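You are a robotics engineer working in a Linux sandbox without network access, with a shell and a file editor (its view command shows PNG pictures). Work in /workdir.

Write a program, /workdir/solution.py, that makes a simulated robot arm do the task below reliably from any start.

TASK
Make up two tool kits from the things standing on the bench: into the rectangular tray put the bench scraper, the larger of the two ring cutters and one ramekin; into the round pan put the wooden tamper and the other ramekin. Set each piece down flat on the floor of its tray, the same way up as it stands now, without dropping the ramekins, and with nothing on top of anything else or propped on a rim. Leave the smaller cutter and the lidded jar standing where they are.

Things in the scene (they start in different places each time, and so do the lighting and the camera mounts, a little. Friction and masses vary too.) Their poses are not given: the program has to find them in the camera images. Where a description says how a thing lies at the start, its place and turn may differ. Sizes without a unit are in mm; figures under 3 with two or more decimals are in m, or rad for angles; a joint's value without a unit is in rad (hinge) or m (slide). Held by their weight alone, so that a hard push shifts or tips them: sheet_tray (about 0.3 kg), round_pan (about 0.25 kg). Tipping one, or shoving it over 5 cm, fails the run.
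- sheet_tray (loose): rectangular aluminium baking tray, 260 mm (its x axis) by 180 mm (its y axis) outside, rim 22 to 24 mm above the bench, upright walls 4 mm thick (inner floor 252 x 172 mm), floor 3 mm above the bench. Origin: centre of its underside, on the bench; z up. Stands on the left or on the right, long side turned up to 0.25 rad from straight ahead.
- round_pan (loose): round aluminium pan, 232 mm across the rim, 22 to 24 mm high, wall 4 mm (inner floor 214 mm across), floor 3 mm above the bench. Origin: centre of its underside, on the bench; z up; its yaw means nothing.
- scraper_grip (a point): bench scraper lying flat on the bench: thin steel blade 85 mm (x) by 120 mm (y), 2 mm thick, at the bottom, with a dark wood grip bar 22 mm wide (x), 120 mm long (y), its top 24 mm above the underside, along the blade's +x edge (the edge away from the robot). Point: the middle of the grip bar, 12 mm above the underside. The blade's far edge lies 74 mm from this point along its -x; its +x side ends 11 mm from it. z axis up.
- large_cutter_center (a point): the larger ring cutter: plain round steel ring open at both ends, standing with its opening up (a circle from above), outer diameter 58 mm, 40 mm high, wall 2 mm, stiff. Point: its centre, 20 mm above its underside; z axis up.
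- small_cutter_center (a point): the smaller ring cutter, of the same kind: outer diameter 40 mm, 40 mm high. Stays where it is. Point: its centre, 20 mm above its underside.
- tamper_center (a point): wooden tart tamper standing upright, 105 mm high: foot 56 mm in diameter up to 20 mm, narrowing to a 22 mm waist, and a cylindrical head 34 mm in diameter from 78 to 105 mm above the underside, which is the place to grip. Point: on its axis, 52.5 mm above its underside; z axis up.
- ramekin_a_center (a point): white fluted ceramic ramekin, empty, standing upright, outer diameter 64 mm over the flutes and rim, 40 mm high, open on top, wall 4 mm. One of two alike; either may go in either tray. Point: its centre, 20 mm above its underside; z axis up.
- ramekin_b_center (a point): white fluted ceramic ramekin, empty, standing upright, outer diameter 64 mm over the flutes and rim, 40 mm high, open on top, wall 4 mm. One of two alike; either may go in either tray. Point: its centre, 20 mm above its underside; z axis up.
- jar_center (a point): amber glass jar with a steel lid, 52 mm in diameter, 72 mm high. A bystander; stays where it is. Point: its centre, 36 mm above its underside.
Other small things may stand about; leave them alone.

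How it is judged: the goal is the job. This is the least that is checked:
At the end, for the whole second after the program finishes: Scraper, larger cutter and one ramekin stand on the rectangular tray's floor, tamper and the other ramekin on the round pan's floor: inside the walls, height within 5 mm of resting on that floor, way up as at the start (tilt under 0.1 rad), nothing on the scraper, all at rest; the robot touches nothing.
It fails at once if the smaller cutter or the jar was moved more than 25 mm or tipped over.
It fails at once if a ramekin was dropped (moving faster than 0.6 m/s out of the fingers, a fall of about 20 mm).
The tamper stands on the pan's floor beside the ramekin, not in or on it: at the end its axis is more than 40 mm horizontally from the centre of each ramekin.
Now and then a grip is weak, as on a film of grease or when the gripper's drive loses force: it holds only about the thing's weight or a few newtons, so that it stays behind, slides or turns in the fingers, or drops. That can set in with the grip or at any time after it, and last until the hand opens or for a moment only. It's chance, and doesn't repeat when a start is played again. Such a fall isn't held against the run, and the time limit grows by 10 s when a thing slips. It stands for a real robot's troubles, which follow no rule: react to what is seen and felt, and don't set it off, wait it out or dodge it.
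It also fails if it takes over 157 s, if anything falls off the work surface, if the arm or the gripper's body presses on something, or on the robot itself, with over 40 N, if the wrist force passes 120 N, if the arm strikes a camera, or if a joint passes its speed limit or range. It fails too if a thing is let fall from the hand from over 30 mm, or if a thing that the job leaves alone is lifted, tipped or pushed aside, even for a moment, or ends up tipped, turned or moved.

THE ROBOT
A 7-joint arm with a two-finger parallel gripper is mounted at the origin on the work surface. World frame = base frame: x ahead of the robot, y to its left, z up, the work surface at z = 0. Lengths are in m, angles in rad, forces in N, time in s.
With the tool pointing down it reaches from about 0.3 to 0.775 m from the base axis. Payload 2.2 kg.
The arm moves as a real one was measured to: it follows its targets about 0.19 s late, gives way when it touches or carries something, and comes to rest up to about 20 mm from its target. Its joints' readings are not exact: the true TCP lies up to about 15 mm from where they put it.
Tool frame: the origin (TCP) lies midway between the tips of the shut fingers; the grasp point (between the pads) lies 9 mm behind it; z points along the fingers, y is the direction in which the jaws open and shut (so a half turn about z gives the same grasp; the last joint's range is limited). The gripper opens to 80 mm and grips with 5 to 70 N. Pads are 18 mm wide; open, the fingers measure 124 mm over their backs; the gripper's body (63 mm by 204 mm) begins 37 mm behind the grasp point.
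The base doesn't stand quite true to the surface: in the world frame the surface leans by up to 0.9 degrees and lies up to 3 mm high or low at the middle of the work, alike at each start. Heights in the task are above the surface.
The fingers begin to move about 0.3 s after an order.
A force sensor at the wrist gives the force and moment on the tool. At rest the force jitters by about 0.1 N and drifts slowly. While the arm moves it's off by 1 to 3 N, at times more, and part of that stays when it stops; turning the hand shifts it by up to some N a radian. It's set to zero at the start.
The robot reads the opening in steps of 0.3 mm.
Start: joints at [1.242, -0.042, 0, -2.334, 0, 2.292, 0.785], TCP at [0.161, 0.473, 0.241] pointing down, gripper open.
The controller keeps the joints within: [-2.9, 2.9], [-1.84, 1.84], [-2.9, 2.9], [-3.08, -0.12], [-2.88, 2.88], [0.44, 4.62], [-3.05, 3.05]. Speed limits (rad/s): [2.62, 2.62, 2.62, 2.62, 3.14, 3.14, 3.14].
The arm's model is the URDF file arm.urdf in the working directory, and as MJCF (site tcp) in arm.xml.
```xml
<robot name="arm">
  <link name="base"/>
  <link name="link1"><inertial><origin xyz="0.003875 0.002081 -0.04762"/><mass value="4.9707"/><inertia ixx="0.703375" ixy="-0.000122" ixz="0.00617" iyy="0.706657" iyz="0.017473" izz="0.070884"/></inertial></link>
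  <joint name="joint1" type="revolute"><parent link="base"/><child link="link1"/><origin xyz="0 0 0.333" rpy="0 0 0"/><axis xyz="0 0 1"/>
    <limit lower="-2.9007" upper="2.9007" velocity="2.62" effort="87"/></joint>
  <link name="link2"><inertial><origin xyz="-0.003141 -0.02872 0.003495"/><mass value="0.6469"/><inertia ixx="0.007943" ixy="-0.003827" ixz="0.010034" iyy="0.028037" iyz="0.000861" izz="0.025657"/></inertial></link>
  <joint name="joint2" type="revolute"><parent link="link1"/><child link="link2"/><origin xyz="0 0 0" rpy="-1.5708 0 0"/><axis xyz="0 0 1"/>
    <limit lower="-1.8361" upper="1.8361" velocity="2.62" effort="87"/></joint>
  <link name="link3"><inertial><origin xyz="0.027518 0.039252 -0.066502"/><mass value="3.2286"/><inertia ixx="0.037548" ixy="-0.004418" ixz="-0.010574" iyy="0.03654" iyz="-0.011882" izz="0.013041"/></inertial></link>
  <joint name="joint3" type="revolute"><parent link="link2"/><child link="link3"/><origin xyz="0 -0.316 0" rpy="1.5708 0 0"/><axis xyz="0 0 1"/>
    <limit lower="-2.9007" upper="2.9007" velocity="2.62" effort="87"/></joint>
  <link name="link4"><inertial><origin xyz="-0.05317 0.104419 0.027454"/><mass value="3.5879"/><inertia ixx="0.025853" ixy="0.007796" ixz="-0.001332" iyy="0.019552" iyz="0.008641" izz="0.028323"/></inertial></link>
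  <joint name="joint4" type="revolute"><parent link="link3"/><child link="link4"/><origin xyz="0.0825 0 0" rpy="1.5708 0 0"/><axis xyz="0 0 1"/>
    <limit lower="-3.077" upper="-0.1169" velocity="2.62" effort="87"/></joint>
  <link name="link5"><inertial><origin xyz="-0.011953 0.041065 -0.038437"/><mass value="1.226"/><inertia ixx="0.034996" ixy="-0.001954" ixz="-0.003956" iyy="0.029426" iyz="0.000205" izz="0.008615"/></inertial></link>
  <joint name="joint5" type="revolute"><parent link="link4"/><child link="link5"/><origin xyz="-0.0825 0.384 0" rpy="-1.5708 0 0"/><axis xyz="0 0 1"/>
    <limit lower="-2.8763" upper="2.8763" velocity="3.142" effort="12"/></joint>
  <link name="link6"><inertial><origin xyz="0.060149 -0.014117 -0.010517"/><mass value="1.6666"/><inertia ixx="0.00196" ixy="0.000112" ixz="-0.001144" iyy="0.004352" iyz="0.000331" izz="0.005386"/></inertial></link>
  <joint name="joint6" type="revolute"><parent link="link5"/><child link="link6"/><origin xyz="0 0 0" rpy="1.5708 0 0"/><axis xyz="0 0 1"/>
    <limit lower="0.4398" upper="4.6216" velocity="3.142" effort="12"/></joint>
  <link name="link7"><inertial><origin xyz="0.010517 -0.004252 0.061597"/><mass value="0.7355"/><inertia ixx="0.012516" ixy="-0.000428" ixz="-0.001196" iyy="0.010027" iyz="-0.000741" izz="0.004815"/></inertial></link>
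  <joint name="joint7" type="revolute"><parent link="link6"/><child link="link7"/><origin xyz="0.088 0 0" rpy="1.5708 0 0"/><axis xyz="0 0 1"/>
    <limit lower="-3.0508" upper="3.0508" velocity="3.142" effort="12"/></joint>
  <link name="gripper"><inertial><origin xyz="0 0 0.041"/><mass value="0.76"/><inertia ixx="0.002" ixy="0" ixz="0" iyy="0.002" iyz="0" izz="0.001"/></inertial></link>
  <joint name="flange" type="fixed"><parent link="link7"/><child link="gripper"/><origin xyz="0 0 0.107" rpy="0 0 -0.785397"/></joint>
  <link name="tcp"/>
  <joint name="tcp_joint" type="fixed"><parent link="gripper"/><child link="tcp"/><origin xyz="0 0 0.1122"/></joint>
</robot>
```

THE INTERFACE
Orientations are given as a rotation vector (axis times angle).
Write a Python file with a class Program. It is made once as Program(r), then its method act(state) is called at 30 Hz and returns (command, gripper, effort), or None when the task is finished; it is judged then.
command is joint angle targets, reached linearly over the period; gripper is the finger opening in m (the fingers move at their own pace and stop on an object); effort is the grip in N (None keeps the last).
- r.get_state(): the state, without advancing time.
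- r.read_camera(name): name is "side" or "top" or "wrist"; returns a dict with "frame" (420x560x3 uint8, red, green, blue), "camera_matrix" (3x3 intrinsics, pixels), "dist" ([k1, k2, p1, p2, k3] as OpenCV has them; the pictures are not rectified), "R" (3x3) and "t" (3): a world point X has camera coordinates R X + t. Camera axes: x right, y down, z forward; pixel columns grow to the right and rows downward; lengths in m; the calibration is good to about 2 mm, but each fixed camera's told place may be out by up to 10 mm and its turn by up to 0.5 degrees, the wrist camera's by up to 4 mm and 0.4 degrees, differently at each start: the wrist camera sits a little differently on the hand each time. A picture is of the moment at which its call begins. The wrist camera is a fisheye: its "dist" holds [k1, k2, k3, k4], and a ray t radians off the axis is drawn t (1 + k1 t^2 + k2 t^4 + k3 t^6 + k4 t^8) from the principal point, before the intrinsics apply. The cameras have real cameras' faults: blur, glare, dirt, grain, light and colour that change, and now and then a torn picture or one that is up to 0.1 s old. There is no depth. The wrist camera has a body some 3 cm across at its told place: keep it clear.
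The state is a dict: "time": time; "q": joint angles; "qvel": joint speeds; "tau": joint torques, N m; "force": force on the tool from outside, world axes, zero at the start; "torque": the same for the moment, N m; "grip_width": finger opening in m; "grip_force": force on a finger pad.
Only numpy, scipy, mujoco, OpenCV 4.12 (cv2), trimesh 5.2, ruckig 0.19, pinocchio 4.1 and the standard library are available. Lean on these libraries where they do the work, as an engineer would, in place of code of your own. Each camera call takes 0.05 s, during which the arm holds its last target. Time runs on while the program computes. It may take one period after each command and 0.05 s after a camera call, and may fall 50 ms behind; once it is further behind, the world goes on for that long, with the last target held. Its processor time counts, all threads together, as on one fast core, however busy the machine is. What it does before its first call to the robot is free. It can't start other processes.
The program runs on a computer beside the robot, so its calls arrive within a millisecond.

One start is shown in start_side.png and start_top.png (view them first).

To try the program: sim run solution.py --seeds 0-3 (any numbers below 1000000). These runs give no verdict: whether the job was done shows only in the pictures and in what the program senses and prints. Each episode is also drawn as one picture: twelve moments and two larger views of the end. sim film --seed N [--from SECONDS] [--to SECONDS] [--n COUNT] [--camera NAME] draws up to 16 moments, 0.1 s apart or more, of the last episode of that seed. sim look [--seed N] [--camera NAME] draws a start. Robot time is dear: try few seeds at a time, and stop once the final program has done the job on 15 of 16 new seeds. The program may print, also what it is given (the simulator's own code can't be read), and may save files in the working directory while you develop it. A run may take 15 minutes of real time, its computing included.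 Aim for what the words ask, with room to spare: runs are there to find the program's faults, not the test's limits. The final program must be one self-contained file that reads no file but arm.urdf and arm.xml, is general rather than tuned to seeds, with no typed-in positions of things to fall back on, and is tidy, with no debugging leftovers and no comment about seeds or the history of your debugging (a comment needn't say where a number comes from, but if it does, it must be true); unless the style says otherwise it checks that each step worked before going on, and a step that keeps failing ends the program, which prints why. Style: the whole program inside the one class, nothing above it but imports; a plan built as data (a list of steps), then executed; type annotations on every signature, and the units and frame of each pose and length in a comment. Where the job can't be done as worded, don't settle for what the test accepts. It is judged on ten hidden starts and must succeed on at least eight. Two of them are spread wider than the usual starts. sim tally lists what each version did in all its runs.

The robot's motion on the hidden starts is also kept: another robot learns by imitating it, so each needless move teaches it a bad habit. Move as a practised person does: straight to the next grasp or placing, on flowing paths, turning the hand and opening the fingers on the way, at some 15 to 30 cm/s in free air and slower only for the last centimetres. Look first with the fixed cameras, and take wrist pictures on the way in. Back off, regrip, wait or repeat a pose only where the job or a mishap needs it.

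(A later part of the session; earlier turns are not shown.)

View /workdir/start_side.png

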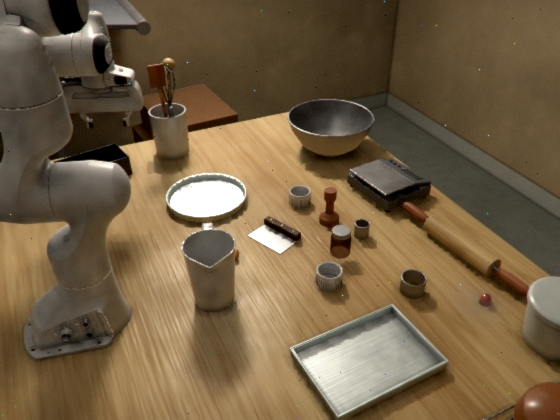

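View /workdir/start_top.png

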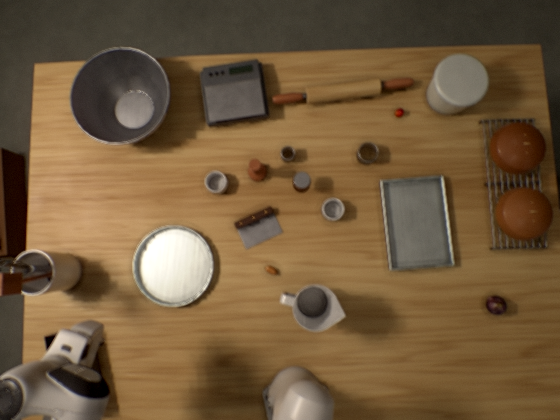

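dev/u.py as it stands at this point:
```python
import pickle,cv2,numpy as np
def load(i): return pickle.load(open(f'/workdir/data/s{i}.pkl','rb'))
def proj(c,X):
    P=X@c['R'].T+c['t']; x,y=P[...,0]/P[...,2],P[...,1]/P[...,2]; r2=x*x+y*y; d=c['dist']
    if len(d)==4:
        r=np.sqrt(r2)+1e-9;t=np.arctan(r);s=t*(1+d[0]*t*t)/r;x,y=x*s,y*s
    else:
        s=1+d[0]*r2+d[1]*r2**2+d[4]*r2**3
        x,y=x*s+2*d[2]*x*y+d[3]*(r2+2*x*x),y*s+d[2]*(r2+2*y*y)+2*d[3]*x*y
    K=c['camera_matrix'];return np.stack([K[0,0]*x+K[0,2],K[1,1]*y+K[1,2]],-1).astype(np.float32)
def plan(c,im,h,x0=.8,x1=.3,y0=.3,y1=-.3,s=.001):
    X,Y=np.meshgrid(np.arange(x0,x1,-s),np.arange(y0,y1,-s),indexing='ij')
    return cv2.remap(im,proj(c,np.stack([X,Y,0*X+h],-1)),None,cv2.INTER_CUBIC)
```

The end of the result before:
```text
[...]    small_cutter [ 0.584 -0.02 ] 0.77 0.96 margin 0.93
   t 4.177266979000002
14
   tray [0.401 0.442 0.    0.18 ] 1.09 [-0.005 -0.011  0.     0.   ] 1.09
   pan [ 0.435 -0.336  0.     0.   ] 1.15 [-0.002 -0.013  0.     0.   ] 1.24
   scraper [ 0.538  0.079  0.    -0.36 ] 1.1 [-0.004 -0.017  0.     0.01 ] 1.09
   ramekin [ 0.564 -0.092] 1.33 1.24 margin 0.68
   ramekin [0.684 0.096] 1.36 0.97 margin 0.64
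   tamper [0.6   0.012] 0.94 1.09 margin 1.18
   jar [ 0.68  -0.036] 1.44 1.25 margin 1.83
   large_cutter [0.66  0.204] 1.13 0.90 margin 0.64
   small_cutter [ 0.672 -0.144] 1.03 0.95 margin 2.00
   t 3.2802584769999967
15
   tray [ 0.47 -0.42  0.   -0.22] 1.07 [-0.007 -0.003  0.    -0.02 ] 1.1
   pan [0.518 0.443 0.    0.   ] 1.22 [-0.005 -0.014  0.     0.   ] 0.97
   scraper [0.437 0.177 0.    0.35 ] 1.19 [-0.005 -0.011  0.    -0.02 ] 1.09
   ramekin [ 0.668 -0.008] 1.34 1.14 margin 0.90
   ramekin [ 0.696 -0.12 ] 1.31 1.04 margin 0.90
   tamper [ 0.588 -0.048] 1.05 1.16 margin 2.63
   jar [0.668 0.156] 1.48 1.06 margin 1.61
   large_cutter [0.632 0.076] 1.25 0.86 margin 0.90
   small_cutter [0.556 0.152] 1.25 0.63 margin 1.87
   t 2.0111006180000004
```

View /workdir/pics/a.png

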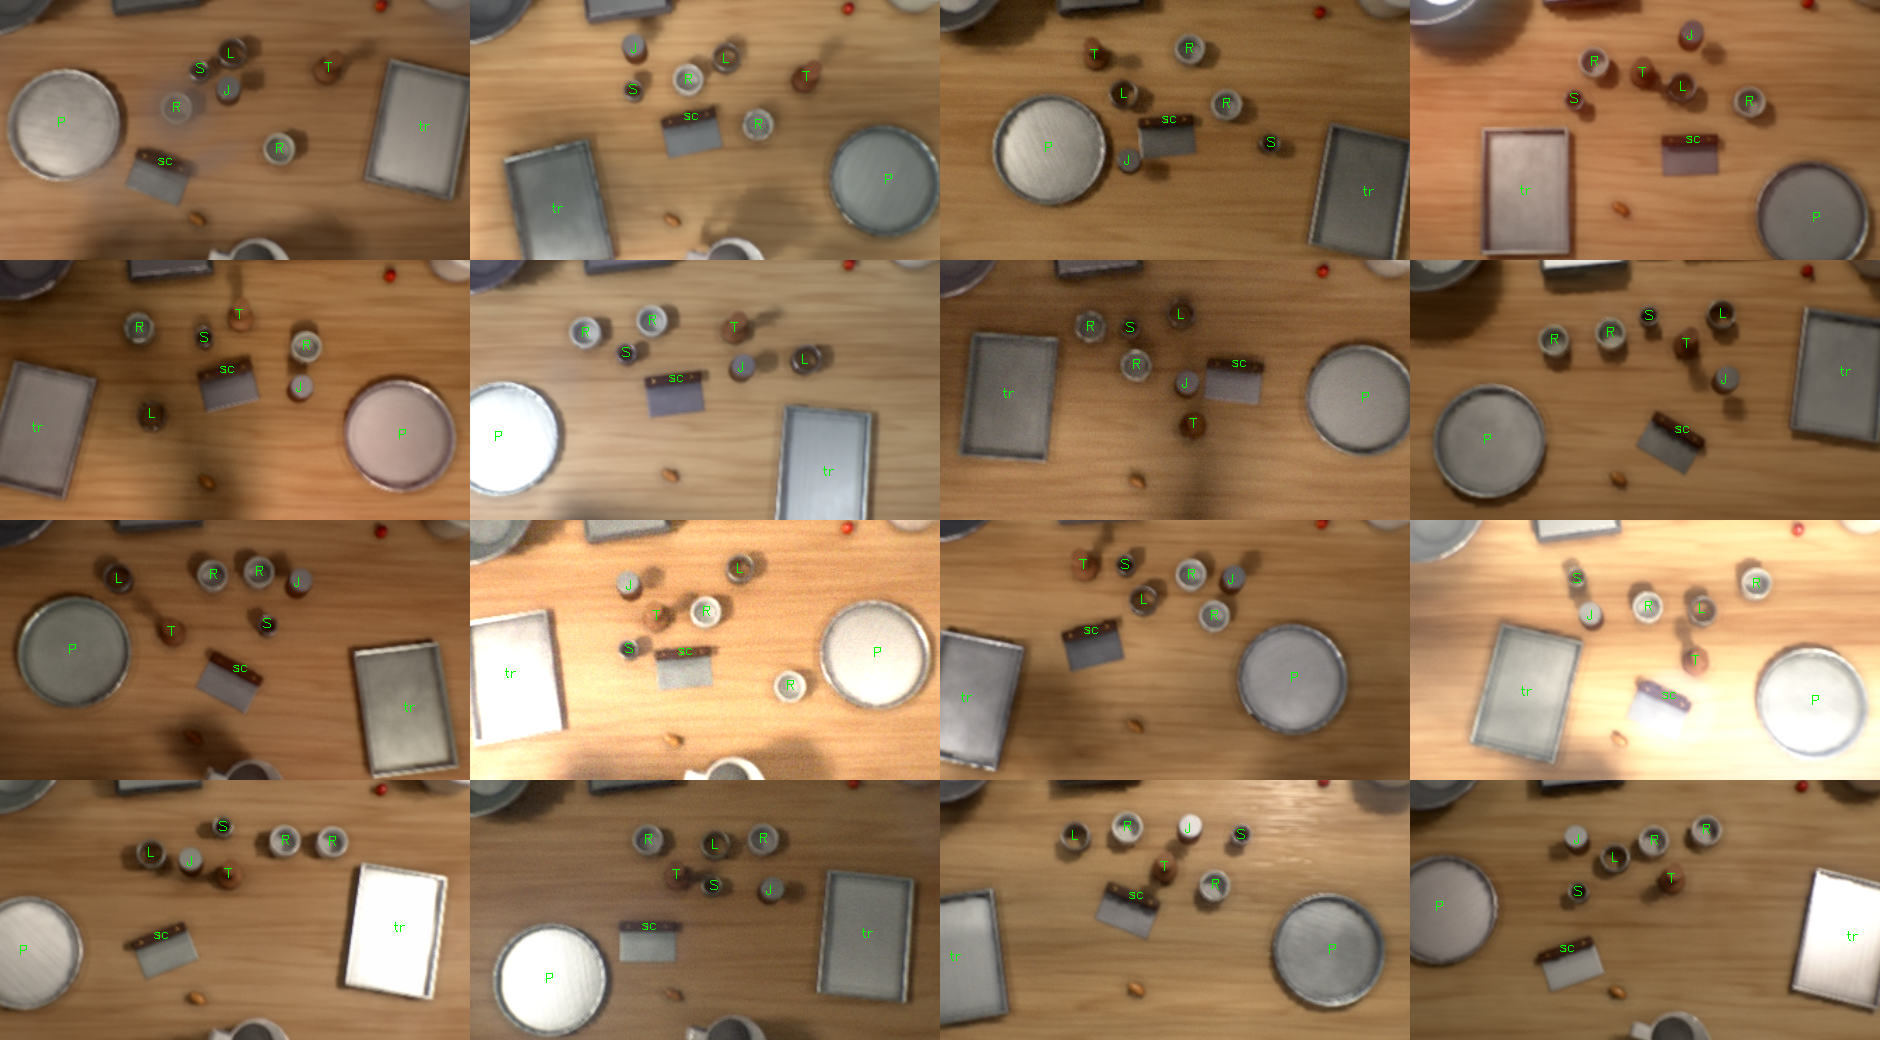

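```bash
cd /workdir; cat > dev/exp.py <<'E'
import pickle, numpy as np, mujoco
from scipy.spatial.transform import Rotation as Ro
class Program:
    def __init__(s,r):
        s.r=r;s.m=mujoco.MjModel.from_xml_path('arm.xml');s.d=mujoco.MjData(s.m);s.g=s.run();s.log=[];s.pics=[];s.w=.08
        s.o=pickle.load(open('data/poses.pkl','rb'))[0]
    def ik(s,p,q):
        R=Ro.from_euler('z',p[3]).as_matrix()@np.diag([1,-1,-1]);q=q.copy();J=np.zeros((6,7))
        for _ in range(4):
            s.d.qpos[:]=q;mujoco.mj_kinematics(s.m,s.d);mujoco.mj_comPos(s.m,s.d);mujoco.mj_jacSite(s.m,s.d,J[:3],J[3:],0);J[:,2]=0
            e=np.r_[p[:3]-s.d.site_xpos[0],Ro.from_matrix(R@s.d.site_xmat[0].reshape(3,3).T).as_rotvec()]
            q+=J.T@np.linalg.solve(J@J.T+1e-5*np.eye(6),e)
        return q
    def act(s,st):
        s.st=st
        c=next(s.g,None)
        if c is None: pickle.dump((s.log,s.pics),open('data/exp.pkl','wb'));return None
        s.log.append((st,s.p.copy(),c));return c,s.w,20
    def go(s,p,T,hold=1.,pic=0):
        a=s.p.copy();t0=s.st['time'];k=0
        while s.st['time']<t0+T+hold:
            k+=1
            if pic and k%pic==0: s.pics.append((s.r.get_state(),s.r.read_camera('wrist')))
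            u=min(1,(s.r.get_state()['time']+1/30-t0)/T);s.p=a+(np.array(p)-a)*u**3*(10-15*u+6*u*u);s.q=s.ik(s.p,s.q);yield s.q
        s.pics.append((s.r.get_state(),s.r.read_camera('wrist')))
    def run(s):
        s.p=np.array([.161,.473,.241,1.242]);s.q=s.st['q'];o=s.o
        t=o['tamper'];yield from s.go([t[0],t[1],.2,-.3],4,.8,20)
        yield from s.go([t[0],t[1],.135,-.3],1,.8)
        t=o['ramekin'];yield from s.go([t[0],t[1],.15,-.3],1.5,.8)
        yield from s.go([t[0],t[1],.075,-.3],1,.8,4)
        for k in range(1,4): yield from s.go([t[0]+.003*k,t[1]+.003*k,.075+.003*k,-.3],.2,.5)
        yield from s.go([t[0],t[1],.15,-.3],.8,0)
        t=o['large_cutter'];yield from s.go([t[0],t[1],.15,0],1.5,.8)
        yield from s.go([t[0],t[1],.1,0],1,.8)
        t=o['scraper'];yield from s.go([t[0],t[1],.15,t[3]+1.57],2,.8)
        yield from s.go([t[0],t[1],.07,t[3]+1.57],1,.8)
        s.w=.04
        t=o['pan'];yield from s.go([t[0],t[1],.1,.6],2,.8)
        s.w=0
        yield from s.go([t[0],t[1],.05,.6],1,.8)
E
sim run dev/exp.py --seeds 0; cat > dev/v3.py <<'E'
from u import *
import mujoco
log,pics=pickle.load(open('../data/exp.pkl','rb'))
m=mujoco.MjModel.from_xml_path('../arm.xml');dd=mujoco.MjData(m)
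def fk(q): dd.qpos[:]=q;mujoco.mj_kinematics(m,dd);return dd.site_xpos[0].copy(),dd.site_xmat[0].reshape(3,3).copy()
for st,c in pics:
    p,R=fk(st['q']);print(round(st['time'],2),p.round(3),(R.T@(-c['R'].T@c['t']-p)*1000).round(1),st['force'].round(1))
ims=[c['frame'][::,::,::-1] for s,c in pics];ims=ims[-20:]
cv2.imwrite('../pics/a.png',cv2.resize(np.vstack([np.hstack(ims[4*j:4*j+4]) for j in range(5)]),None,fx=.8,fy=.8,interpolation=cv2.INTER_AREA))
try: import matplotlib;print('mpl')
except Exception as e: print(e)
E
cd dev; python3 v3.py
```

View /workdir/pics/a.png

```text
seed 0: ran (28.45 s)
  peaks (forces smoothed over 0.04 s; joint_speed as a share of its limit): {'wrist_N': 1.37, 'joint_speed': 0.37}
seed 0 drawn, picture: /workdir/pics/film_17_0.png
1 run
0.63 [0.165 0.47  0.237] [ 71.3  -7.6 -91.5] [-0.6  0.7 -0.1]
1.35 [0.241 0.377 0.228] [ 71.3  -7.6 -91.6] [-0.6  1.3 -1.2]
2.07 [0.383 0.166 0.222] [ 71.3  -7.6 -91.5] [ 0.7 -0.7 -0.3]
2.78 [ 0.534 -0.053  0.212] [ 71.3  -7.6 -91.5] [ 1.9 -0.5 -1.3]
3.5 [ 0.636 -0.189  0.198] [ 71.3  -7.6 -91.6] [ 1.1 -0.7 -0.6]
4.22 [ 0.661 -0.215  0.194] [ 71.3  -7.6 -91.6] [ 0.7 -0.6  0.1]
4.8 [ 0.662 -0.215  0.195] [ 71.3  -7.6 -91.5] [ 0.6 -0.6 -0.2]
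6.62 [ 0.659 -0.215  0.129] [ 71.3  -7.5 -91.6] [ 0.6 -0.6 -0. ]
8.93 [ 0.497 -0.111  0.143] [ 71.3  -7.6 -91.5] [ 0.4 -0.8  0. ]
9.08 [ 0.497 -0.111  0.143] [ 71.3  -7.6 -91.6] [ 0.4 -0.8  0.1]
9.27 [ 0.497 -0.111  0.143] [ 71.3  -7.6 -91.6] [ 1.  -0.8  0.4]
9.45 [ 0.495 -0.11   0.136] [ 71.3  -7.6 -91.6] [ 0.6 -0.6  1.3]
9.63 [ 0.493 -0.11   0.116] [ 71.3  -7.6 -91.5] [ 1.3 -1.1  0.8]
9.82 [ 0.491 -0.109  0.09 ] [ 71.3  -7.6 -91.6] [ 0.7 -0.7 -0.7]
10.0 [ 0.489 -0.109  0.073] [ 71.3  -7.6 -91.6] [ 0.4 -0.3 -0.9]
10.18 [ 0.488 -0.109  0.07 ] [ 71.3  -7.6 -91.6] [ 0.6 -0.5 -0.2]
10.37 [ 0.489 -0.109  0.071] [ 71.3  -7.6 -91.6] [ 0.5 -0.8  0.1]
10.55 [ 0.489 -0.109  0.071] [ 71.3  -7.6 -91.6] [ 0.6 -0.6  0. ]
10.73 [ 0.489 -0.109  0.071] [ 71.3  -7.6 -91.6] [ 0.5 -0.7 -0.1]
11.45 [ 0.493 -0.107  0.073] [ 71.3  -7.6 -91.6] [ 0.3 -0.7 -0.2]
12.17 [ 0.497 -0.104  0.075] [ 71.3  -7.6 -91.5] [ 0.6 -0.7 -0.1]
12.88 [ 0.501 -0.101  0.077] [ 71.3  -7.6 -91.5] [ 0.6 -0.6  0. ]
13.7 [ 0.504 -0.106  0.134] [ 71.3  -7.6 -91.6] [ 0.5 -0.9  0.7]
16.02 [ 0.694 -0.012  0.145] [ 71.3  -7.6 -91.6] [ 0.5 -0.5 -0.1]
17.83 [ 0.69  -0.012  0.096] [ 71.3  -7.6 -91.5] [ 0.4 -0.6 -0.1]
20.65 [0.476 0.132 0.143] [ 71.3  -7.6 -91.6] [0.1 0.1 0.1]
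22.47 [0.468 0.13  0.066] [ 71.3  -7.6 -91.5] [-0.1  0.1 -0. ]
25.28 [0.552 0.338 0.096] [ 71.3  -7.6 -91.6] [ 0.2 -0.1  0.1]
27.1 [0.549 0.336 0.047] [ 71.3  -7.6 -91.6] [ 0.3 -0.2 -0.1]
No module named 'matplotlib'
```

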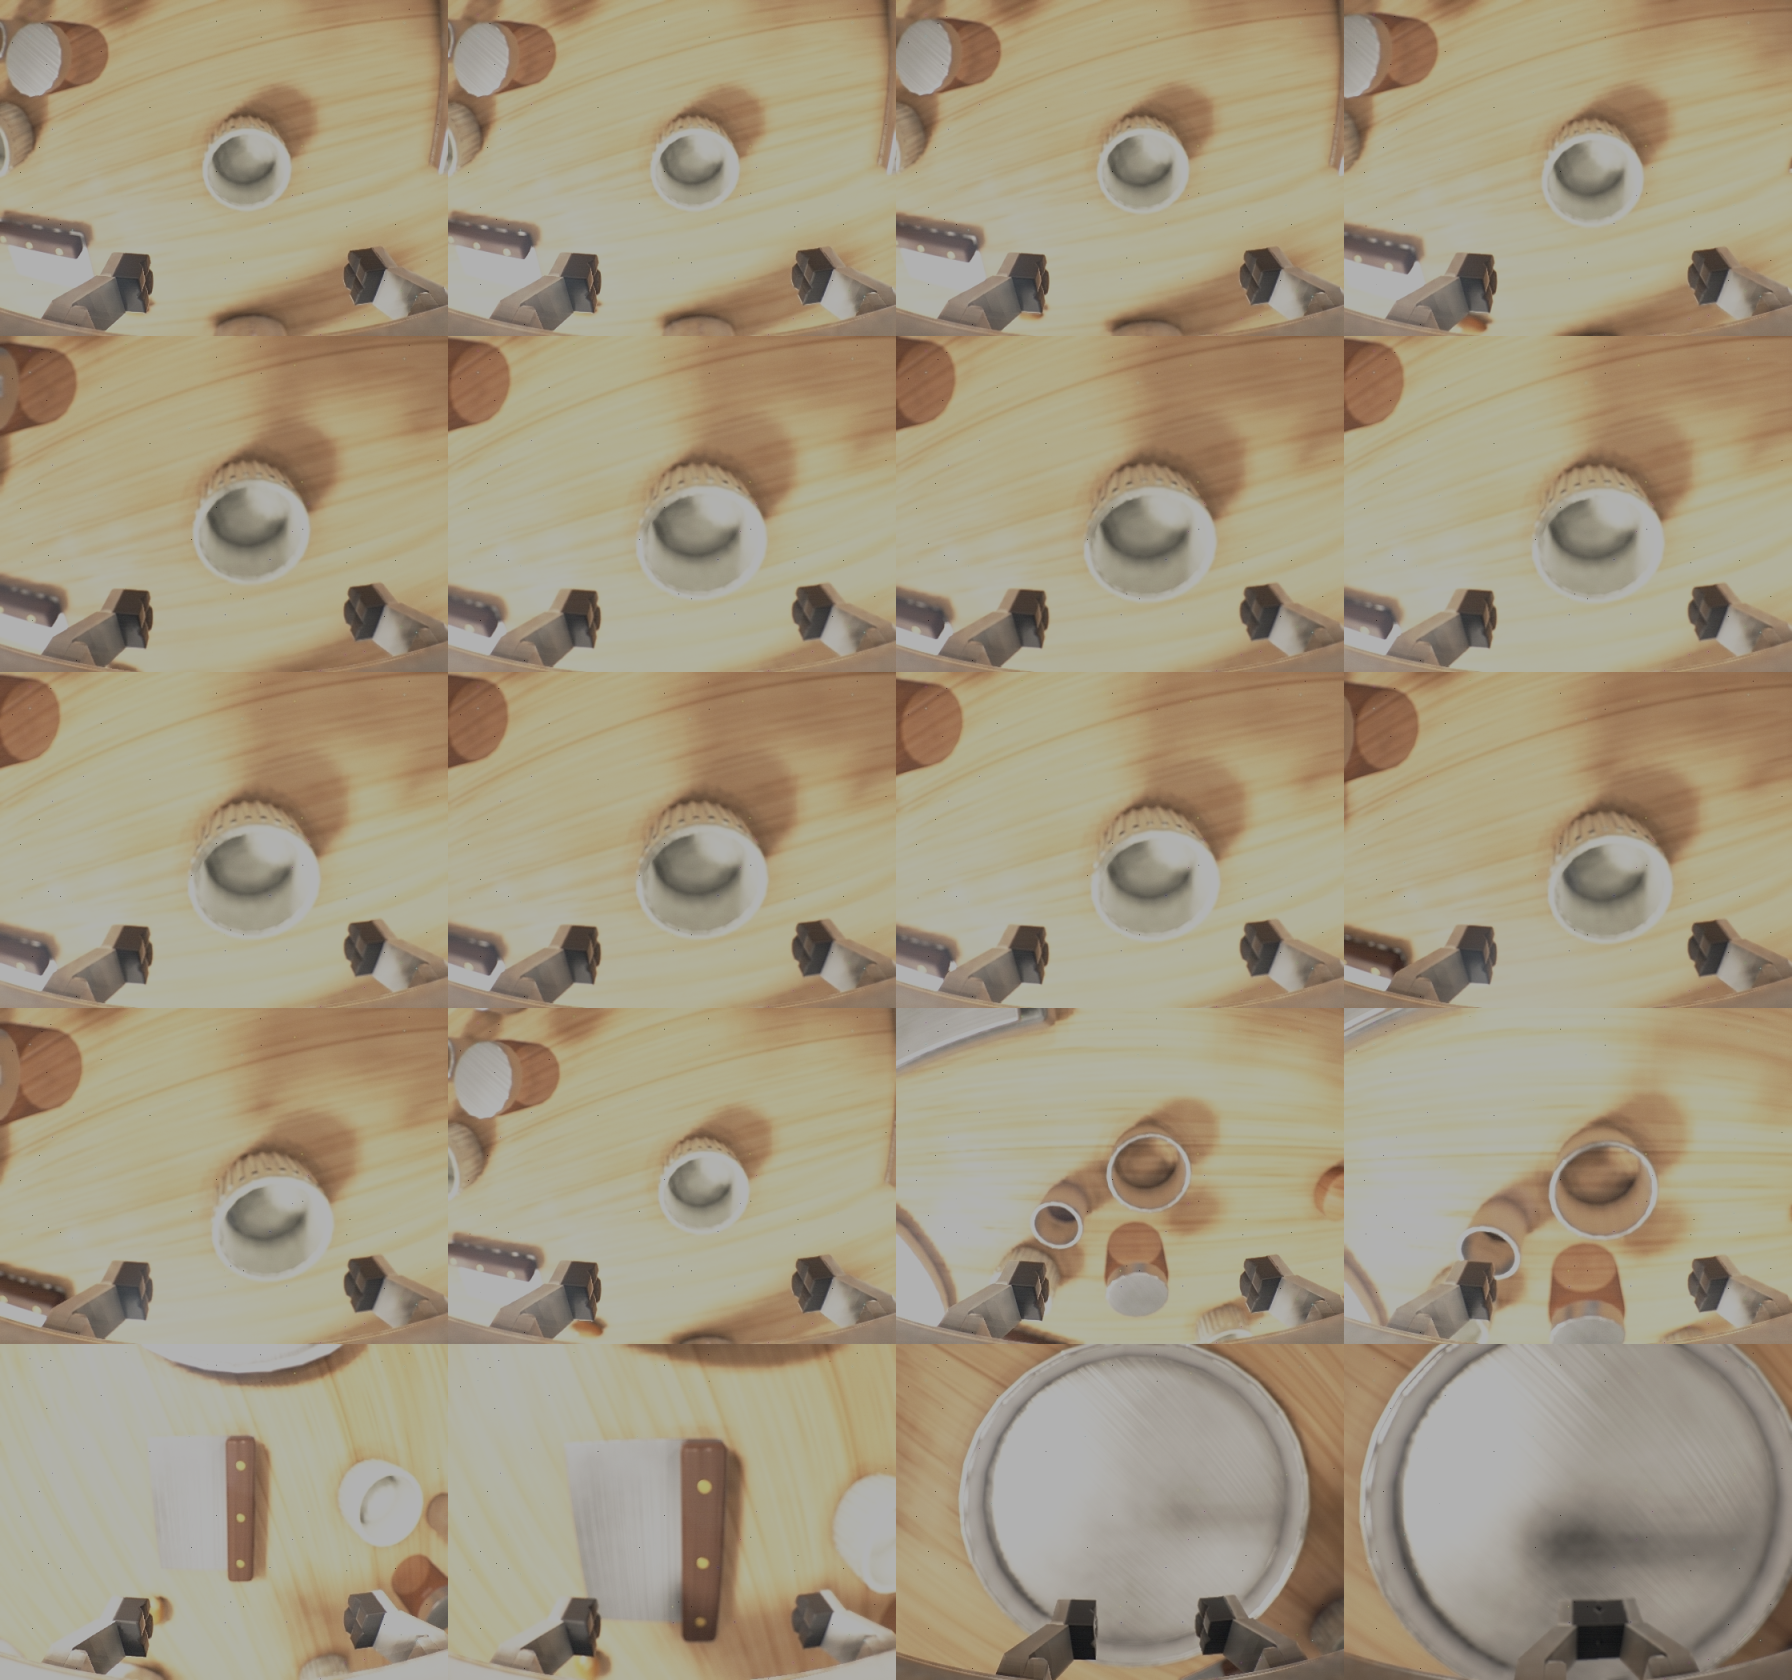

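```bash
cd /workdir/dev; cat >> u.py <<'E'
def plot(t,series,fn,W=1600,H=220):
    out=[]
    for name,Y in series:
        Y=np.array(Y,float).reshape(len(t),-1);im=np.full((H,W,3),255,'u1');lo,hi=np.nanmin(Y),np.nanmax(Y)+1e-9
        X=((t-t[0])/(t[-1]-t[0])*(W-60)+55)
        for s in range(int(t[0])+1,int(t[-1])+1):
            x=int(np.interp(s,t,X));cv2.line(im,(x,0),(x,H),(230,230,230));cv2.putText(im,str(s),(x,H-2),0,.35,(0,0,0))
        for v in list(np.linspace(lo,hi,5))+[0]:
            y=int(H-12-(v-lo)/(hi-lo)*(H-24));cv2.line(im,(50,y),(W,y),(200,200,200) if v else (90,90,90));cv2.putText(im,'%.3g'%v,(0,y+4),0,.4,(0,0,0))
        for k in range(Y.shape[1]):
            cv2.polylines(im,[np.c_[X,H-12-(Y[:,k]-lo)/(hi-lo)*(H-24)].astype(np.int32)],False,[(0,0,255),(0,160,0),(255,0,0),(0,0,0),(200,0,200),(0,180,220),(200,200,0)][k],1,cv2.LINE_AA)
        cv2.putText(im,name,(70,14),0,.5,(0,0,0));out.append(im)
    cv2.imwrite(fn,np.vstack(out))
E
cat > v4.py <<'E'
from u import *
import mujoco
log,pics=pickle.load(open('../data/exp.pkl','rb'))
m=mujoco.MjModel.from_xml_path('../arm.xml');dd=mujoco.MjData(m)
def fk(q): dd.qpos[:]=q;mujoco.mj_kinematics(m,dd);return dd.site_xpos[0].copy()
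t=np.array([l[0]['time'] for l in log]);Q=np.array([l[0]['q'] for l in log]);C=np.array([l[2] for l in log])
Cd=np.stack([np.interp(t-.21,t,C[:,k]) for k in range(7)],1)
P=np.array([fk(q) for q in Q]);Pd=np.array([fk(q) for q in Cd])
plot(t,[('pos',P),('err mm',(P-Pd)*1000),('qerr mrad',(Q-Cd)*1000),('qvel',[l[0]['qvel'] for l in log]),('F',[l[0]['force'] for l in log]),('w',[l[0]['grip_width'] for l in log])],'../pics/a.png')
E
python3 v4.py
```

View /workdir/pics/a.png

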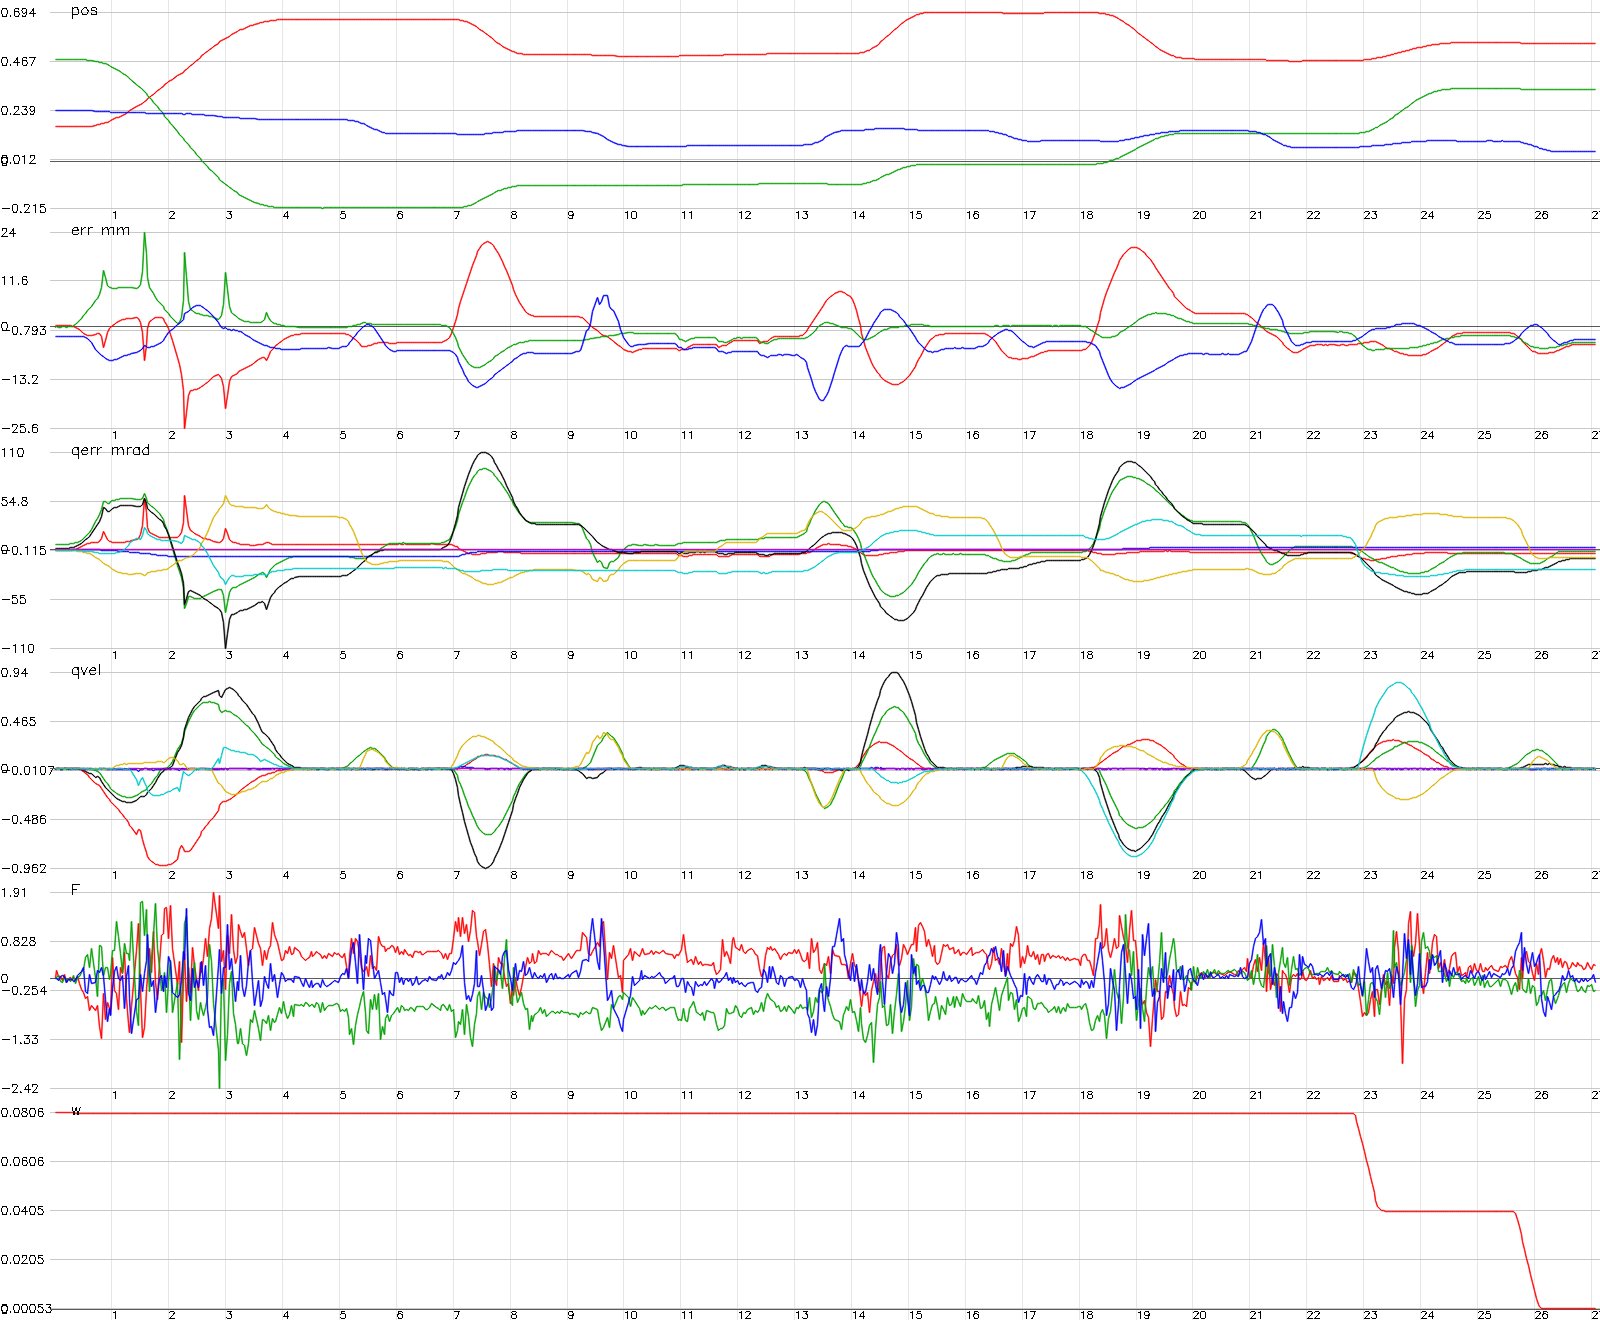

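```bash
cd /workdir/dev; cat >> v4.py <<'E'
V=np.array([l[0]['qvel'] for l in log]);A=np.gradient(V,t,axis=0)
from scipy.ndimage import gaussian_filter1d as gf
A=gf(A,1.5,axis=0)
for k in [0,1,3,5,6]:
  for d in [1/30,.08,.13]:
    e=np.interp(t-d,t,C[:,k])-Q[:,k];mk=(abs(V[:,k])>.02)&(t>4)
    X=np.c_[V[:,k],np.sign(V[:,k]),A[:,k],1+0*t][mk];c=np.linalg.lstsq(X,e[mk],rcond=None)[0];print(k+1,round(d,2),c.round(4),(X@c-e[mk]).std().round(4))
E
python3 v4.py
```

```text
1 0.03 [0.1648 0.0048 0.0198 0.0004] 0.0021
1 0.08 [ 0.1235  0.0051  0.0135 -0.0002] 0.0019
1 0.13 [ 0.0774  0.0053  0.0083 -0.0007] 0.0019
2 0.03 [ 0.227   0.0215  0.0295 -0.0179] 0.0091
2 0.08 [ 0.1964  0.0185  0.0207 -0.0169] 0.0073
2 0.13 [ 0.1594  0.0158  0.0121 -0.0162] 0.0063
4 0.03 [ 0.2478  0.0203  0.0257 -0.0056] 0.0131
4 0.08 [ 0.2082  0.0188  0.0162 -0.0058] 0.0114
4 0.13 [ 0.1626  0.0179  0.0076 -0.0061] 0.0102
6 0.03 [ 0.1897  0.0277  0.0181 -0.0075] 0.0089
6 0.08 [ 0.1566  0.0262  0.0113 -0.0071] 0.0082
6 0.13 [ 0.1148  0.0252  0.0049 -0.0069] 0.0077
7 0.03 [0.1852 0.0206 0.0124 0.0016] 0.0026
7 0.08 [0.14   0.0205 0.005  0.0018] 0.0026
7 0.13 [ 0.0903  0.0205 -0.001   0.0019] 0.0026
```

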